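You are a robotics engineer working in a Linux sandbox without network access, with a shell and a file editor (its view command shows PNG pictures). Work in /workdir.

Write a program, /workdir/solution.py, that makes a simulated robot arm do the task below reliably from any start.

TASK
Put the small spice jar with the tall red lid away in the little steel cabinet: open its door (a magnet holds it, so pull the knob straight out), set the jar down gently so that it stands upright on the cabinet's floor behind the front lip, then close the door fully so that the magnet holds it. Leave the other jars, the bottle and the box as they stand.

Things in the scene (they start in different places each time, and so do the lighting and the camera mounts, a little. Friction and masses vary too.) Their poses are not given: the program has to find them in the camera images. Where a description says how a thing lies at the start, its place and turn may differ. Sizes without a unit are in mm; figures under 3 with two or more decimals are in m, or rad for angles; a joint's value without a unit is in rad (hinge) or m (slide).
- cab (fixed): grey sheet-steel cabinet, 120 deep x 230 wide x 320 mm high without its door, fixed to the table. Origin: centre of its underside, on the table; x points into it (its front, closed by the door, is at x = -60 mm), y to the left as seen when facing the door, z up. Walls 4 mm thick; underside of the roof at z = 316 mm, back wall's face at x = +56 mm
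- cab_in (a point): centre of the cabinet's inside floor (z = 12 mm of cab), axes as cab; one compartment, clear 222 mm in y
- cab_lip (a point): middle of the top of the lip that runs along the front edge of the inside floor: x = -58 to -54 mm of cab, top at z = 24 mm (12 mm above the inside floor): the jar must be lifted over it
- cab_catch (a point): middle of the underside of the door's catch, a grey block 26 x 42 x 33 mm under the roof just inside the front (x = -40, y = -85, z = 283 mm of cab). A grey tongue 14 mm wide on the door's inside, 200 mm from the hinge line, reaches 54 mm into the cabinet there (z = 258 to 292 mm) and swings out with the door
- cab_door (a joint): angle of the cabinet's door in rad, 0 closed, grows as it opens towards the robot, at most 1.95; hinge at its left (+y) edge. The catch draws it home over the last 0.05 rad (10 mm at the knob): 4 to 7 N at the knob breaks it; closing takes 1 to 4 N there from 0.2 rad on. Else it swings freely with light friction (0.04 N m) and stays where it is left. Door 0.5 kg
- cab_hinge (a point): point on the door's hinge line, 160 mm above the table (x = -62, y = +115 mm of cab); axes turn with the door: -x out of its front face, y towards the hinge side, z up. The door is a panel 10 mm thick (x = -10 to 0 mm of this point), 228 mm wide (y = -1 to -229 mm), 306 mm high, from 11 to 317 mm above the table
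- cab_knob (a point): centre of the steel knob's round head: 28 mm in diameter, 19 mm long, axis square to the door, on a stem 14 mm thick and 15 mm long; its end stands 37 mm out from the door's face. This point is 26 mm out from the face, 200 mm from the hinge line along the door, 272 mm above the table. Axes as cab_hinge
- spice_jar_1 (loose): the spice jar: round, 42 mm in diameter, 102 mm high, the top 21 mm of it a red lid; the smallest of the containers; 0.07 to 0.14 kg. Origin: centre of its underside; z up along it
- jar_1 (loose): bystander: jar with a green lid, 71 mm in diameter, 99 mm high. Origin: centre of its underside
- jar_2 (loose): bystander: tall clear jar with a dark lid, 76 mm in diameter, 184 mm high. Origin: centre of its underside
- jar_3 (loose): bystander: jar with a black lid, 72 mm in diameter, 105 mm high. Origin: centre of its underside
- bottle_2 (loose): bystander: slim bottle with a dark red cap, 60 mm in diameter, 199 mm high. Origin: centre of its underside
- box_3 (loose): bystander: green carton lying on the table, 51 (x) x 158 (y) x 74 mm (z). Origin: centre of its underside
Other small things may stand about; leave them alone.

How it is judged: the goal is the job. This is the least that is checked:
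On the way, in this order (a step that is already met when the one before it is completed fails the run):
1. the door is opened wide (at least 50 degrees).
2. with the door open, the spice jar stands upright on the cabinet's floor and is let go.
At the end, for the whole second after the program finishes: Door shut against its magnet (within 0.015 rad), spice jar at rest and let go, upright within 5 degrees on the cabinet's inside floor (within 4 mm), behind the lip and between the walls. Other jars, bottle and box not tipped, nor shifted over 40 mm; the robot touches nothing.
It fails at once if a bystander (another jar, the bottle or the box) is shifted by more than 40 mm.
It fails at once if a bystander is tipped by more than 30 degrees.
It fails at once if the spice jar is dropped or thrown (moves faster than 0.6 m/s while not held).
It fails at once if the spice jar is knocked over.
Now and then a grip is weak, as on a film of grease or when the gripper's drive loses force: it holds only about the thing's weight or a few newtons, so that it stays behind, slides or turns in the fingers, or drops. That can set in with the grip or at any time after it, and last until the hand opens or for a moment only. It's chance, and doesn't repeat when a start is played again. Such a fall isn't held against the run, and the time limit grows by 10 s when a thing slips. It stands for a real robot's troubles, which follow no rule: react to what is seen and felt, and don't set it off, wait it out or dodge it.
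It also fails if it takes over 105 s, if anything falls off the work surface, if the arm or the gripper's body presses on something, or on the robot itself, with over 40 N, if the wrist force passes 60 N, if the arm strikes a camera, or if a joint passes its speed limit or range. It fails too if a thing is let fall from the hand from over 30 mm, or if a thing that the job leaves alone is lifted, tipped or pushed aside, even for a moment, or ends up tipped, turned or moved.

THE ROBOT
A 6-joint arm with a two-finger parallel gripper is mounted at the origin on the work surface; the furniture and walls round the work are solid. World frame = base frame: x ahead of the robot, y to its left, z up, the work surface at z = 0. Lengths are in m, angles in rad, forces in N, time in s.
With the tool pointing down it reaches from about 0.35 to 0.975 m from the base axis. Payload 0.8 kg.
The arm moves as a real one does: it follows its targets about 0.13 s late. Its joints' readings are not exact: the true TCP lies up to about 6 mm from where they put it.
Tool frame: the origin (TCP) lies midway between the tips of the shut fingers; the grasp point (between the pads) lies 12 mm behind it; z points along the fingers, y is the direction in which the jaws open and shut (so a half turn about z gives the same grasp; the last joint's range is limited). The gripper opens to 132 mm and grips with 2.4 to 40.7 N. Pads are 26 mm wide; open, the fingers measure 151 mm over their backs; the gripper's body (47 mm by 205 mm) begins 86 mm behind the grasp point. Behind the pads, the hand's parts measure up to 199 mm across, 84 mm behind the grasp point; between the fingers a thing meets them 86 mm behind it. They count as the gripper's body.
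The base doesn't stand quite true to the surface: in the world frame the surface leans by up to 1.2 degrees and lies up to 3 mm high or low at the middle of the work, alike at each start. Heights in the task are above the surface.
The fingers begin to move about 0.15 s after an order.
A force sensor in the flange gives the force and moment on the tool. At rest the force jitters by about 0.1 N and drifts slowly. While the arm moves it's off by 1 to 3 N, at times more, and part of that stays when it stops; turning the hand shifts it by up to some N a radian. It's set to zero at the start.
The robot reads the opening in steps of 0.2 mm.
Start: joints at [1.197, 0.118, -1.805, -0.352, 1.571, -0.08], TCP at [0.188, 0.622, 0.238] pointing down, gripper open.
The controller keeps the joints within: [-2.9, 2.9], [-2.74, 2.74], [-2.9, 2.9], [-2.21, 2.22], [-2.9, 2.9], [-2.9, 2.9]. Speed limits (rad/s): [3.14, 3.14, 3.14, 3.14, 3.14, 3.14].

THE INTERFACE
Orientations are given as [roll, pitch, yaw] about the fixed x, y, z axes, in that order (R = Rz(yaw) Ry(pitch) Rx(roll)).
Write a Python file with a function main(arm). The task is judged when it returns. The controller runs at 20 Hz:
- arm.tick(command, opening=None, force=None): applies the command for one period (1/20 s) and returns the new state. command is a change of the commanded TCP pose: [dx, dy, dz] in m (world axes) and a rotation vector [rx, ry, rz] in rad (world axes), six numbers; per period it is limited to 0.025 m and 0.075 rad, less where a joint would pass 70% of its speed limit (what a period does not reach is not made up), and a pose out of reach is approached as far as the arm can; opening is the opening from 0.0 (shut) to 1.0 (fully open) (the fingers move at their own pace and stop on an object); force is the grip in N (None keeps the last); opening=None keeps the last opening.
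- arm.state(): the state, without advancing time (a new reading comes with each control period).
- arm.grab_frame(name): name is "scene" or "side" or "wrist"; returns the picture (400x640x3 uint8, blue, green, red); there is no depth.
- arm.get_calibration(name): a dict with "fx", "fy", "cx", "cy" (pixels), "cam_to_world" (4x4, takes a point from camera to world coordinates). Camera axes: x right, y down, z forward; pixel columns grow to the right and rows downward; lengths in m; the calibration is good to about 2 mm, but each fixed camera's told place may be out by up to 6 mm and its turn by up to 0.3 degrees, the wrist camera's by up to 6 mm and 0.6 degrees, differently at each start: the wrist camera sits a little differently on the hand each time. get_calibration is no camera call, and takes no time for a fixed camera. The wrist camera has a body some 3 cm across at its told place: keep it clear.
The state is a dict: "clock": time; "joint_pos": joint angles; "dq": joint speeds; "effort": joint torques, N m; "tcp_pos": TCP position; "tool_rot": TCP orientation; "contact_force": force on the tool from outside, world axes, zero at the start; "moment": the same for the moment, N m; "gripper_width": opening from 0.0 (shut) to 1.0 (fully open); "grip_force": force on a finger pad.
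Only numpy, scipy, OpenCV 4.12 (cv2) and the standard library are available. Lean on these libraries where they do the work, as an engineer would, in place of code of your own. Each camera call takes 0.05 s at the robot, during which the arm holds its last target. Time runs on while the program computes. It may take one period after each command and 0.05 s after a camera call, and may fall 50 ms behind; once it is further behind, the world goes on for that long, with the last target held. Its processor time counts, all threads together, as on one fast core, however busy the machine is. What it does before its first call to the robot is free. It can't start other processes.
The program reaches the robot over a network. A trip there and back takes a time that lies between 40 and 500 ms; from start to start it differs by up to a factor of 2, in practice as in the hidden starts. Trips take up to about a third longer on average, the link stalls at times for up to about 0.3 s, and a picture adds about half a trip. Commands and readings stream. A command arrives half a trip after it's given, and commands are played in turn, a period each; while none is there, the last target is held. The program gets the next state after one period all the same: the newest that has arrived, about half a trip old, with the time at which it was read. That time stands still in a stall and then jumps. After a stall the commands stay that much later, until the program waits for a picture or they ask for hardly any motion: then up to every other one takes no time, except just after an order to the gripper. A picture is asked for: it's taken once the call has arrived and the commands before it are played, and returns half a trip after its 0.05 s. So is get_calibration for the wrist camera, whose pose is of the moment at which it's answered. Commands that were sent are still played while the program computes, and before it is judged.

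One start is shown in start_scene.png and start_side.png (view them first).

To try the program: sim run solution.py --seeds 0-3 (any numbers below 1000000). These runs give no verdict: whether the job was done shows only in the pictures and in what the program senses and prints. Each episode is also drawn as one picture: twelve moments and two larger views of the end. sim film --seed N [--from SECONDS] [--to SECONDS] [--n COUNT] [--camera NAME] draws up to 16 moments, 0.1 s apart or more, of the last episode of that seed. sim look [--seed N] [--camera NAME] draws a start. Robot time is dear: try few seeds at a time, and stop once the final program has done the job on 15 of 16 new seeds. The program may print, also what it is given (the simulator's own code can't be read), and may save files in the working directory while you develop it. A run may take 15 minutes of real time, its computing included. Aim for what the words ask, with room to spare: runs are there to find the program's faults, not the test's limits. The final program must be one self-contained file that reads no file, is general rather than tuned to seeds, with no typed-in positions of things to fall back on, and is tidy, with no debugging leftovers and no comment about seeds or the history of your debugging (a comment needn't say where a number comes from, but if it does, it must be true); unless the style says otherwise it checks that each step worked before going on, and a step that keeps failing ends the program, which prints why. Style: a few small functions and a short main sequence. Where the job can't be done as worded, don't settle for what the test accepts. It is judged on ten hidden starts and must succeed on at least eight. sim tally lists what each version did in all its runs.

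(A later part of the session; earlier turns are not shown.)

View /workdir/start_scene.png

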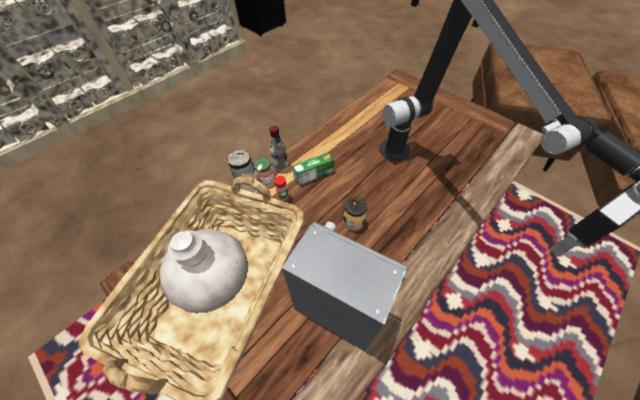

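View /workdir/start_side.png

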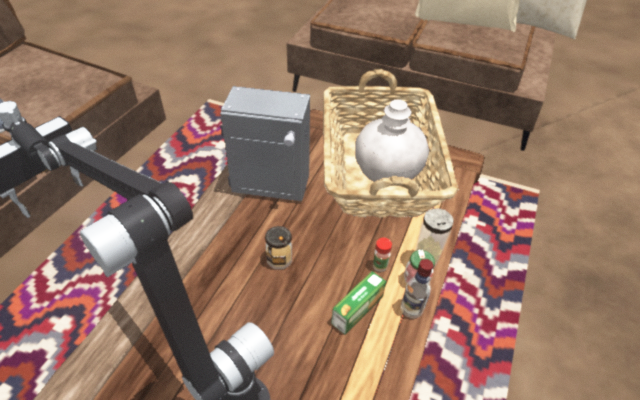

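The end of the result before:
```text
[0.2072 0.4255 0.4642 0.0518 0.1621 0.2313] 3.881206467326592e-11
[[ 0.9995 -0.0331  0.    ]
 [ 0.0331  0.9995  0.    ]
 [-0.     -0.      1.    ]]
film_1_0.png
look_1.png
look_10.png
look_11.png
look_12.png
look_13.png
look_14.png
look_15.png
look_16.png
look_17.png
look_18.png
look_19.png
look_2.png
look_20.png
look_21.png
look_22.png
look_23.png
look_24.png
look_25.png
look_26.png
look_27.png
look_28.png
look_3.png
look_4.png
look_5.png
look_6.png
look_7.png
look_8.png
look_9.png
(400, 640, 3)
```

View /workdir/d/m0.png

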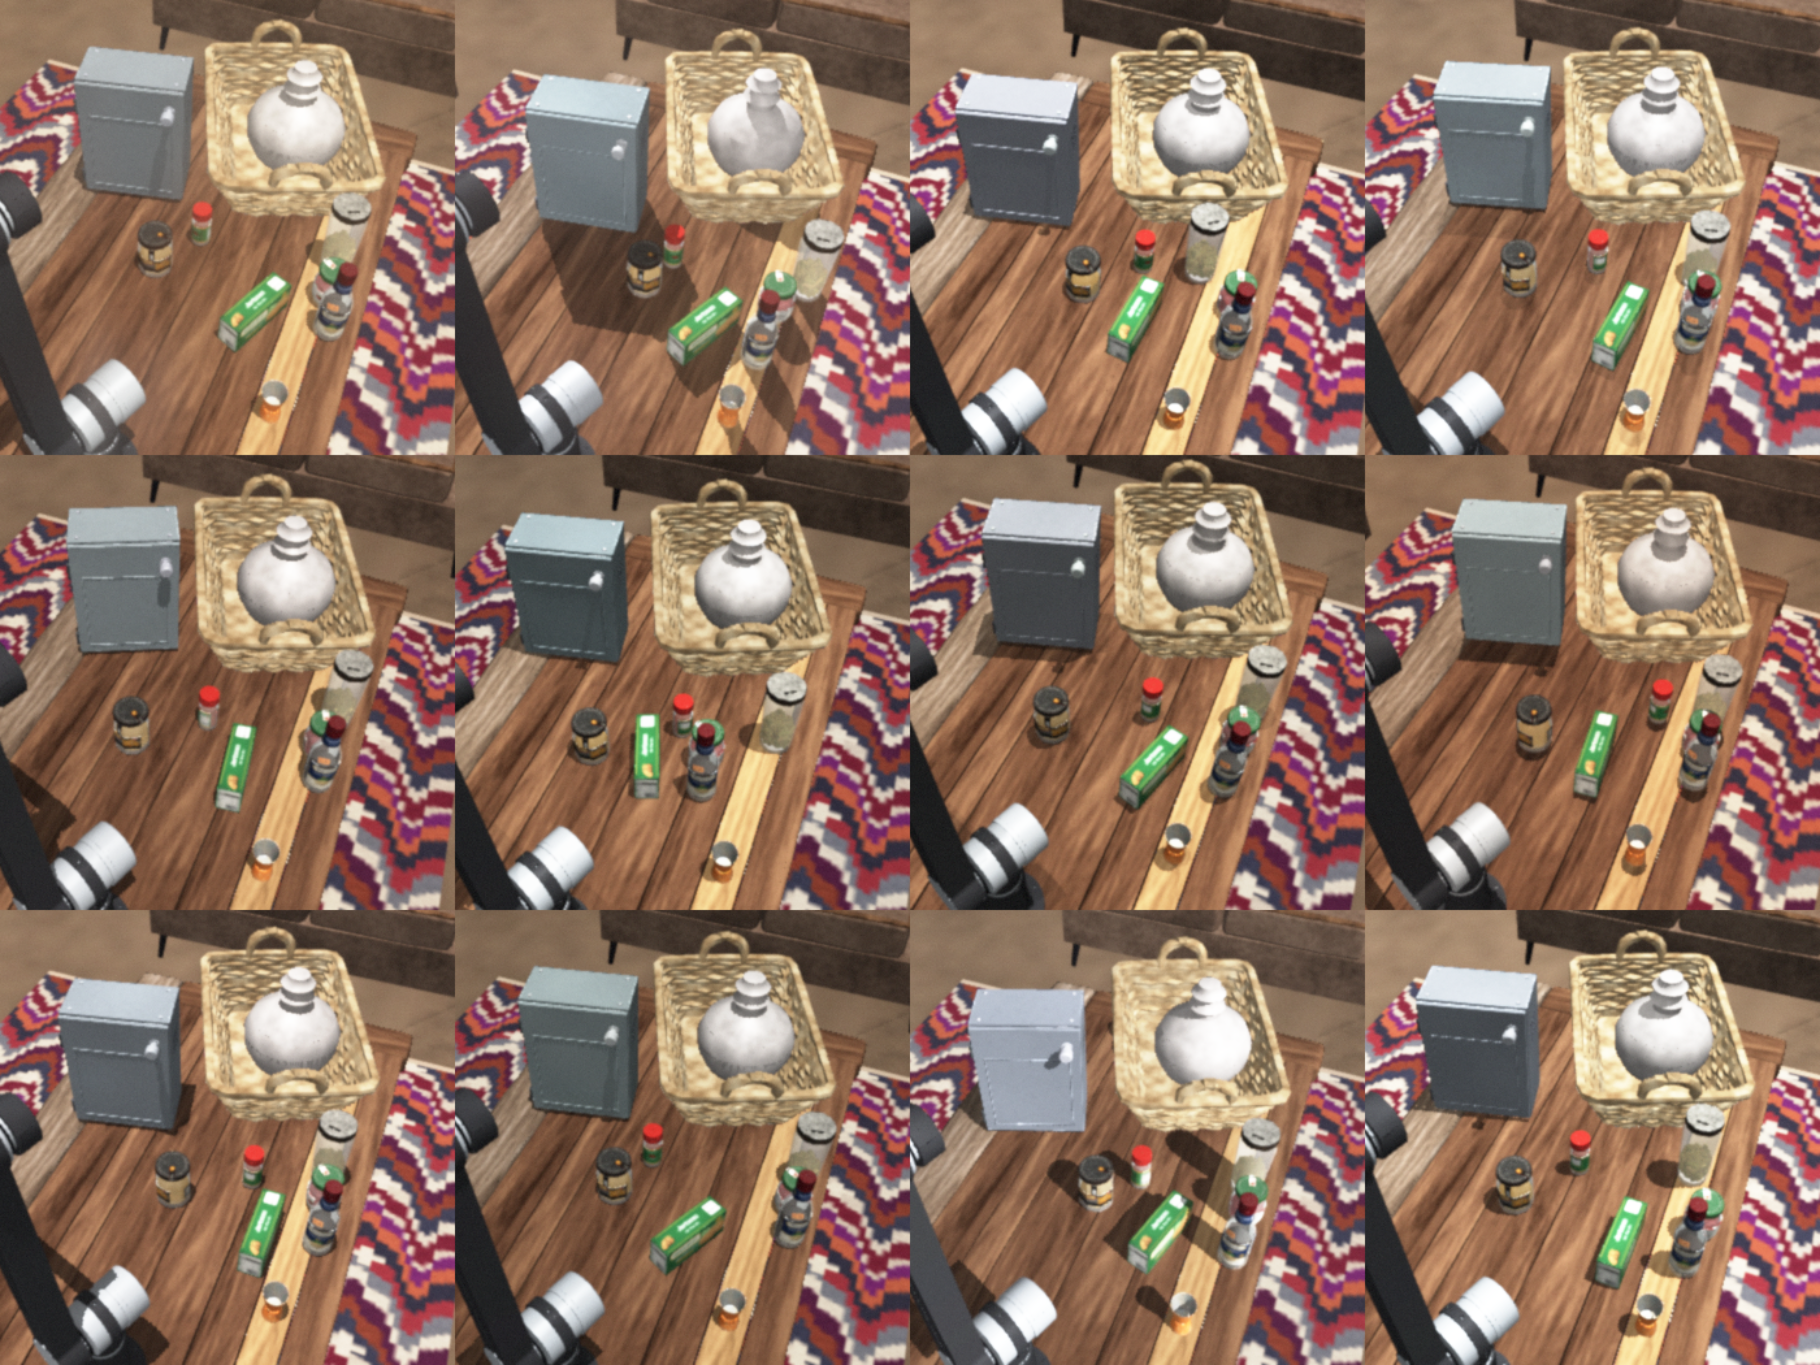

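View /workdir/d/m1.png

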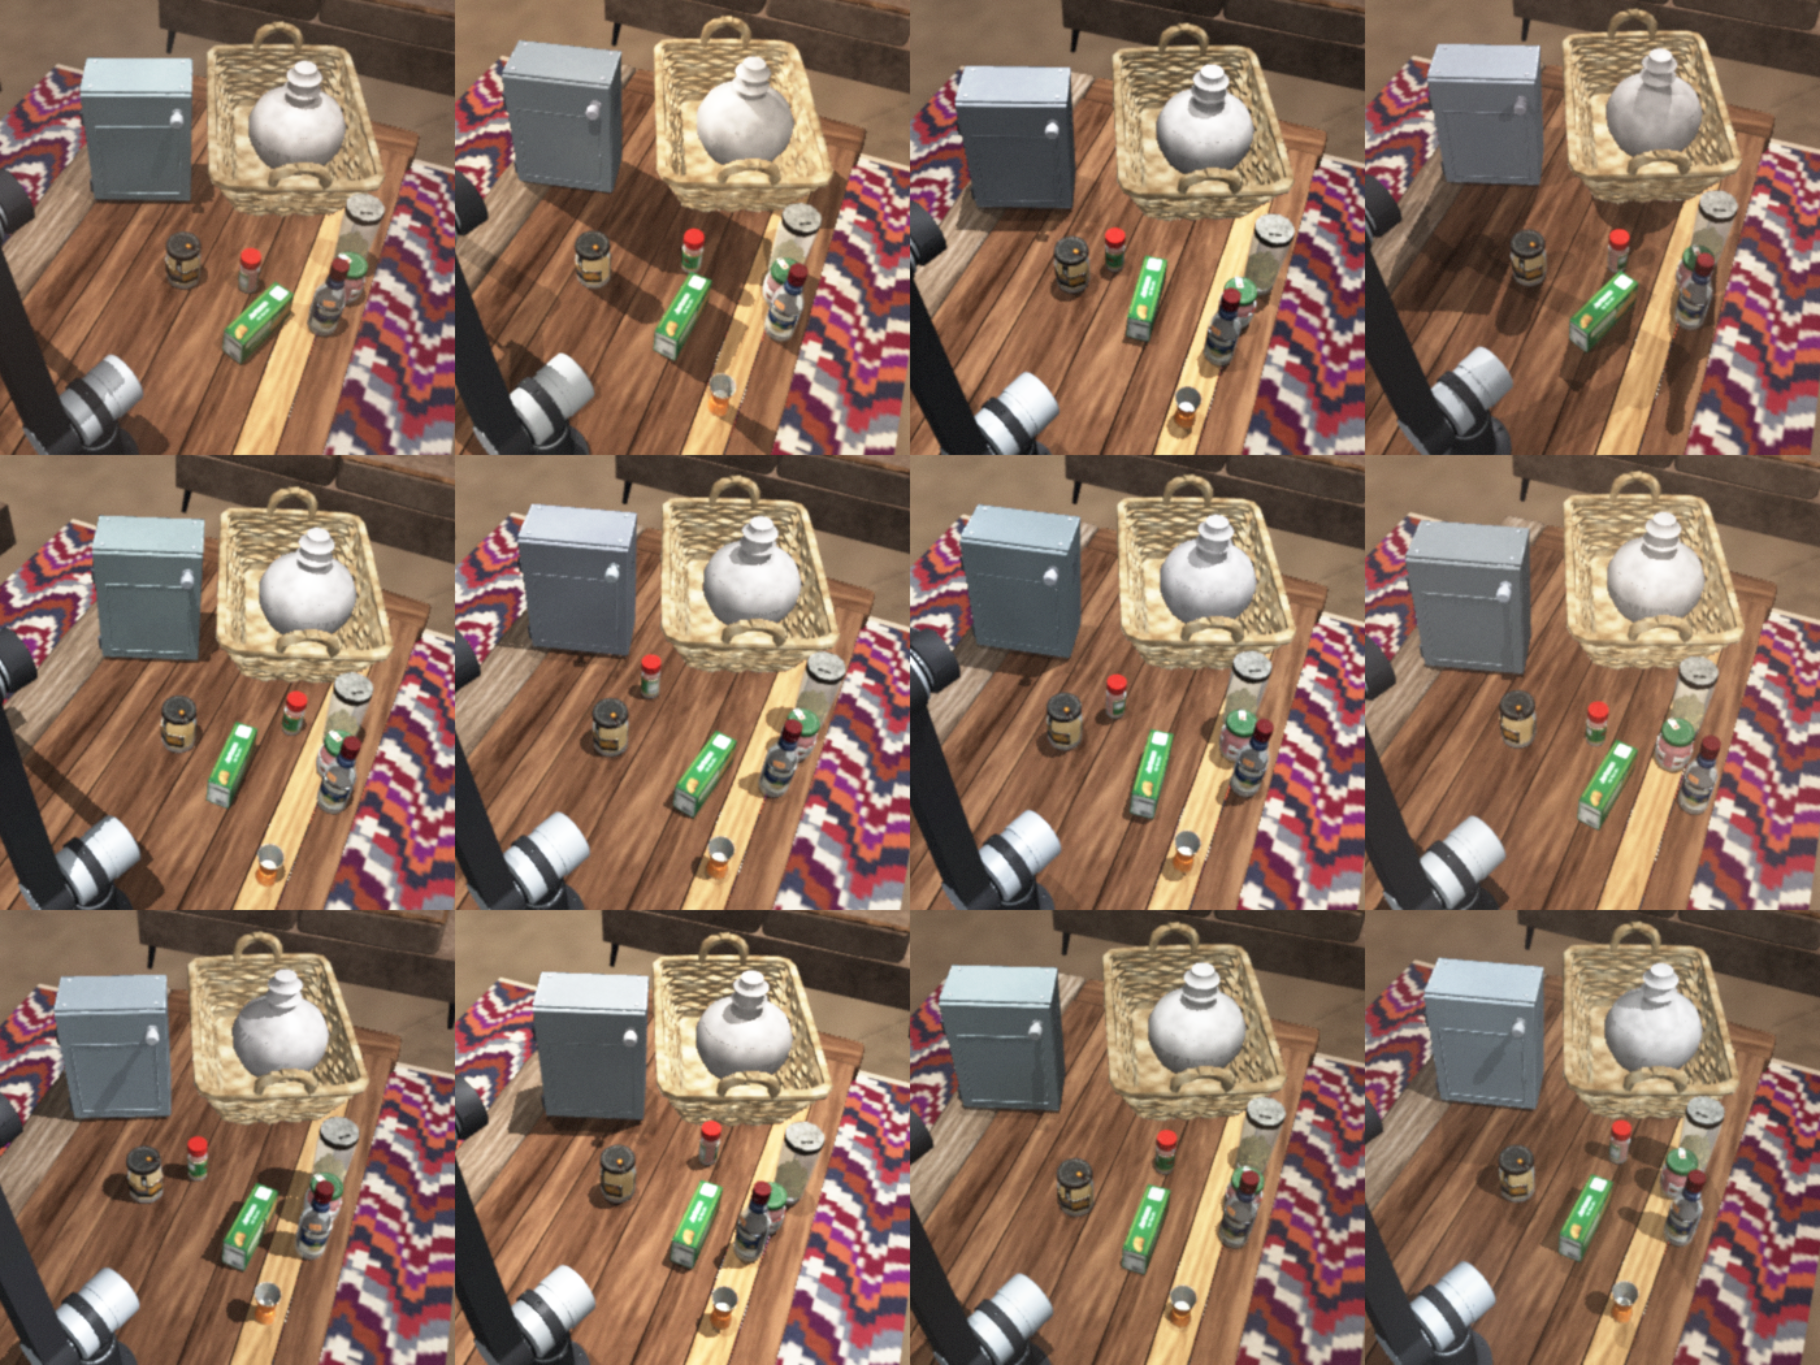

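```bash
cd /workdir; cat > a3.py <<'E'
import numpy as np, cv2, pickle
np.set_printoptions(precision=3,suppress=True,linewidth=160)
D=pickle.load(open('d/probe.pk','rb'))
def bp(c,u,v,z):
    T=c['cam_to_world'];d=T[:3,:3]@[(u-c['cx'])/c['fx'],(v-c['cy'])/c['fy'],1];return T[:3,3]+d*(z-T[2,3])/d[2]
c=D['side'][1]
for n,u,v,z in [('cab',221,97,.32),('cab',301,92,.32),('cab',304,114,.32),('cab',220,119,.32),('spice',344,221,.1),('black',295,238,.105),('tall',418,213,.184),('bottle',418,262,.199),('box',351,245,.074),('box',348,297,.074),('cup',380,343,.06),('basket',330,190,.15),('basket',450,185,.15)]: print(n,bp(c,u,v,z))
c=D['scene'][1]
for n,u,v,z in [('basket',197,190,.15),('basket',300,215,.15)]: print(n,bp(c,u,v,z))
cv2.imwrite('d/v.png',cv2.resize(np.vstack([D['wrist'][0][200:],D['wrist2'][0][200:]]),None,fx=3,fy=3,interpolation=cv2.INTER_CUBIC))
E
python3 a3.py
cat > probe2.py <<'E'
import numpy as np, cv2, pickle, time
from scipy.spatial.transform import Rotation as Rot, Slerp
np.set_printoptions(precision=4,suppress=True)
def tool(az,pitch): return Rot.from_euler('z',az)*Rot.from_euler('y',pitch-np.pi/2)*Rot.from_euler('x',np.pi)
def main(arm):
    D={}
    P=[np.array([.188,.622,.238]),tool(1.277,np.pi/2)]
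    def move(p,r,T):
        p=np.array(p);p0,r0=P;n=int(T*20);w=(r*r0.inv()).as_rotvec();t=np.linspace(0,1,n+1);s=t**3*(10-15*t+6*t*t)
        for d in np.diff(s): arm.tick([*(p-p0)*d,*w*d])
        P[:]=p,r
    def snap(k,names,n=8):
        for i in range(n): arm.tick([0]*6)
        for nm in names: D[k,nm]=(arm.grab_frame(nm),arm.get_calibration(nm),arm.state())
        s=arm.state(); print(k,s['clock'],s['tcp_pos']-P[0],(Rot.from_euler('xyz',s['tool_rot'])*P[1].inv()).as_rotvec(),s['contact_force'])
    snap('start',['scene','side','wrist'],0)
    move([.3,.5,.45],tool(.9,np.pi/2),1.5)
    move([.58,.2,.45],tool(.2,np.pi/2),1.8); snap('cab',['wrist'])
    move([.45,.15,.38],tool(.2,1.0),1.3); snap('cab2',['wrist','side','scene'])
    move([.42,-.05,.36],tool(0,np.pi/2),1.5); snap('jar',['wrist'])
    move([.42,-.2,.36],tool(0,np.pi/2),1.0); snap('jar2',['wrist'])
    pickle.dump(D,open('d/p2_%d.pk'%(time.time()*1000%1e8),'wb'))
E
sim run probe2.py --seeds 11,15,20,26; ls d
```

View /workdir/d/v.png

```text
cab [0.645 0.367 0.32 ]
cab [0.741 0.164 0.32 ]
cab [0.648 0.119 0.32 ]
cab [0.554 0.322 0.32 ]
spice [ 0.507 -0.045  0.1  ]
black [0.403 0.057 0.105]
tall [ 0.524 -0.233  0.184]
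bottle [ 0.361 -0.266  0.199]
box [ 0.454 -0.082  0.074]
box [ 0.297 -0.124  0.074]
cup [ 0.212 -0.229  0.06 ]
basket [0.56  0.014 0.15 ]
basket [ 0.689 -0.292  0.15 ]
basket [ 0.69  -0.321  0.15 ]
basket [0.546 0.007 0.15 ]
seed 11: ran (12.32 s)
  peaks (forces smoothed over 0.04 s; joint_speed as a share of its limit): {'wrist_N': 2.28, 'joint_speed': 0.38}
  printed:
    start 0.6083 [-0.0039 -0.0021 -0.0019] [-0.012   0.0101  0.0031] [-0.0318 -0.1732  0.2987]
    cab 4.6417 [0.0001 0.0002 0.0004] [-0.0013 -0.0001  0.0005] [-1.2528  0.8398  0.3859]
    cab2 7.0583 [0.0001 0.0008 0.0005] [0.0035 0.0008 0.0016] [-2.8973  1.0628 -1.338 ]
    jar 9.2583 [ 0.0001 -0.0002  0.0004] [-0.0007  0.0004 -0.0005] [-1.1636  1.1275  0.1235]
    jar2 10.975 [0.0001 0.0002 0.0005] [-0.0016  0.001   0.002 ] [-1.1083  0.7252  0.1653]
seed 15: ran (12.94 s)
  peaks (forces smoothed over 0.04 s; joint_speed as a share of its limit): {'wrist_N': 2.28, 'joint_speed': 0.38}
  printed:
    start 0.7333 [-0.0039 -0.0021 -0.0019] [-0.012   0.0101  0.0031] [-0.0516  0.2335 -0.2711]
    cab 4.7917 [ 0.0003 -0.0001  0.0004] [ 0.0011  0.0005 -0.0014] [ 0.7878 -1.3488 -0.3665]
    cab2 7.45 [0.0003 0.0003 0.0005] [0.0025 0.0006 0.0005] [ 0.5846 -1.286   1.5421]
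    jar 9.8167 [0.0002 0.0001 0.0004] [-0.0005  0.0003  0.0001] [ 0.4488 -2.0004  0.301 ]
    jar2 11.5833 [0.     0.     0.0005] [-0.002   0.0013  0.0015] [ 1.2182 -2.3097  0.5912]
seed 20: ran (12.34 s)
  peaks (forces smoothed over 0.04 s; joint_speed as a share of its limit): {'wrist_N': 2.27, 'joint_speed': 0.38}
  printed:
    start 0.6417 [-0.0038 -0.0021 -0.0019] [-0.012   0.01    0.0031] [ 0.111  -0.0511 -0.0213]
    cab 4.65 [ 0.0003 -0.0001  0.0004] [ 0.0016  0.0006 -0.0013] [ 3.4886 -1.271   0.1689]
    cab2 7.0583 [0.0003 0.0001 0.0005] [0.0021 0.0005 0.0001] [ 2.7812 -1.781   2.1816]
    jar 9.2917 [ 0.0001 -0.0003  0.0004] [-0.001   0.0004 -0.0004] [ 4.1613 -1.5528  0.2201]
    jar2 11.0 [0.0004 0.0007 0.0005] [ 0.0007 -0.0004  0.0015] [ 4.2408 -1.9003  0.1874]
seed 26: ran (12.42 s)
  peaks (forces smoothed over 0.04 s; joint_speed as a share of its limit): {'wrist_N': 2.28, 'joint_speed': 0.38}
  printed:
    start 0.6583 [-0.0038 -0.0021 -0.0019] [-0.012  0.01   0.003] [-0.2897  0.5243 -0.4793]
    cab 4.7 [ 0.0003 -0.0002  0.0004] [ 0.0012  0.0005 -0.0013] [-0.5882  0.2403 -0.2846]
    cab2 7.1167 [ 0.0004 -0.0002  0.0005] [ 0.0007  0.0002 -0.0008] [0.8892 0.141  0.4393]
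    jar 9.3417 [ 0.0002 -0.0001  0.0004] [-0.0001  0.0002 -0.0004] [-0.0508 -0.2441 -0.6406]
    jar2 11.0667 [0.0004 0.0006 0.0005] [ 0.0003 -0.0002  0.0015] [-0.1077  0.1032 -0.1184]
seed 11 drawn, picture: /workdir/pics/film_5_11.png
seed 15 drawn, picture: /workdir/pics/film_5_15.png
seed 20 drawn, picture: /workdir/pics/film_5_20.png
seed 26 drawn, picture: /workdir/pics/film_5_26.png
4 run
m0.png
m1.png
p2_18126954.pk
p2_18127834.pk
p2_18128687.pk
p2_18128841.pk
probe.pk
v.png
```

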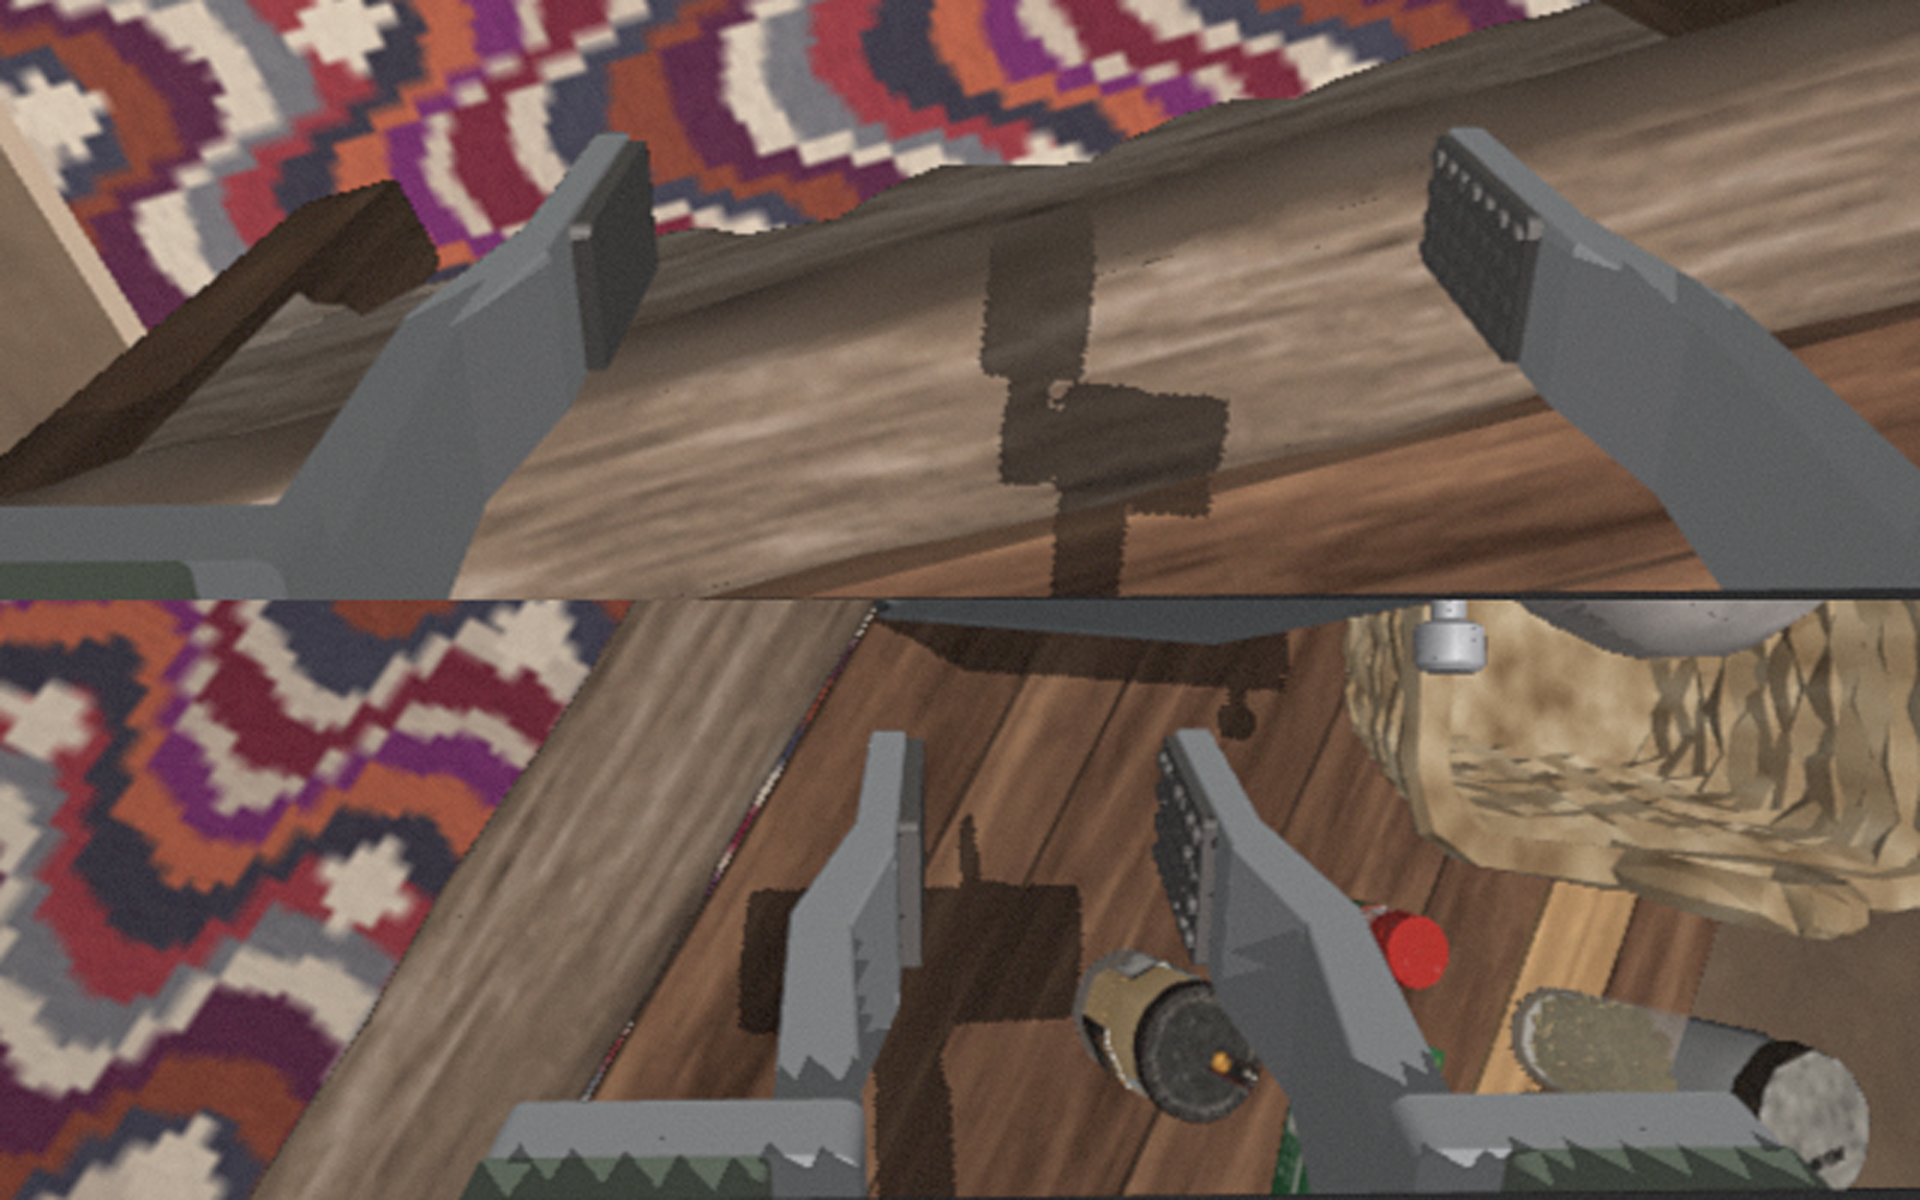

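```bash
cd /workdir; cat > a4.py <<'E'
import numpy as np, cv2, pickle, glob
from scipy.spatial.transform import Rotation as Rot
np.set_printoptions(precision=4,suppress=True,linewidth=160)
Ds=[pickle.load(open(f,'rb')) for f in sorted(glob.glob('d/p2*'))]
cv2.imwrite('d/v.png',np.vstack([np.hstack([D[k,'wrist'][0] for k in ['cab','cab2','jar']]) for D in Ds]))
D=Ds[0]
cv2.imwrite('d/v2.png',cv2.resize(np.hstack([D['cab2','side'][0][:,:400],D['cab2','scene'][0][:,240:]]),None,fx=2.4,fy=2.4,interpolation=cv2.INTER_CUBIC))
print(D['cab2','side'][2]['joint_pos'])
for D in Ds:
  for k in ['cab','cab2','jar','jar2']:
    _,c,s=D[k,'wrist']
    T=np.eye(4);T[:3,:3]=Rot.from_euler('xyz',s['tool_rot']).as_matrix();T[:3,3]=s['tcp_pos']
    X=np.linalg.inv(T)@c['cam_to_world']; print(X[:3,3],Rot.from_matrix(X[:3,:3]).as_euler('xyz'),c['fx'],c['cx'],c['cy'])
E
python3 a4.py
```

View /workdir/d/v.png

View /workdir/d/v2.png

```text
[ 0.2163 -0.6253 -2.3357 -0.7104  1.5659  0.0142]
[ 0.0836 -0.0124 -0.1664] [-0.2933 -0.0006  1.5701] 354.3072840182373 319.14152806038584 197.32588408196148
[ 0.0836 -0.0124 -0.1665] [-0.2933 -0.0007  1.5701] 354.3072840182373 319.14152806038584 197.32588408196148
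[ 0.0836 -0.0124 -0.1665] [-0.2933 -0.0006  1.5701] 354.3072840182373 319.14152806038584 197.32588408196148
[ 0.0836 -0.0124 -0.1664] [-0.2933 -0.0007  1.5702] 354.3072840182373 319.14152806038584 197.32588408196148
[ 0.0836 -0.0124 -0.1664] [-0.2933 -0.0006  1.5701] 354.3072840182373 319.14152806038584 197.32588408196148
[ 0.0836 -0.0124 -0.1664] [-0.2933 -0.0006  1.5701] 354.3072840182373 319.14152806038584 197.32588408196148
[ 0.0836 -0.0124 -0.1664] [-0.2933 -0.0006  1.5702] 354.3072840182373 319.14152806038584 197.32588408196148
[ 0.0836 -0.0124 -0.1664] [-0.2933 -0.0007  1.5701] 354.3072840182373 319.14152806038584 197.32588408196148
[ 0.0836 -0.0124 -0.1664] [-0.2933 -0.0006  1.5701] 354.3072840182373 319.14152806038584 197.32588408196148
[ 0.0836 -0.0124 -0.1664] [-0.2933 -0.0006  1.5701] 354.3072840182373 319.14152806038584 197.32588408196148
[ 0.0836 -0.0124 -0.1664] [-0.2933 -0.0006  1.5701] 354.3072840182373 319.14152806038584 197.32588408196148
[ 0.0836 -0.0124 -0.1664] [-0.2933 -0.0006  1.5701] 354.3072840182373 319.14152806038584 197.32588408196148
[ 0.0836 -0.0124 -0.1664] [-0.2933 -0.0006  1.5701] 354.3072840182373 319.14152806038584 197.32588408196148
[ 0.0836 -0.0124 -0.1664] [-0.2933 -0.0007  1.5701] 354.3072840182373 319.14152806038584 197.32588408196148
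[ 0.0836 -0.0124 -0.1664] [-0.2933 -0.0006  1.5701] 354.3072840182373 319.14152806038584 197.32588408196148
[ 0.0836 -0.0124 -0.1664] [-0.2933 -0.0007  1.5701] 354.3072840182373 319.14152806038584 197.32588408196148
```

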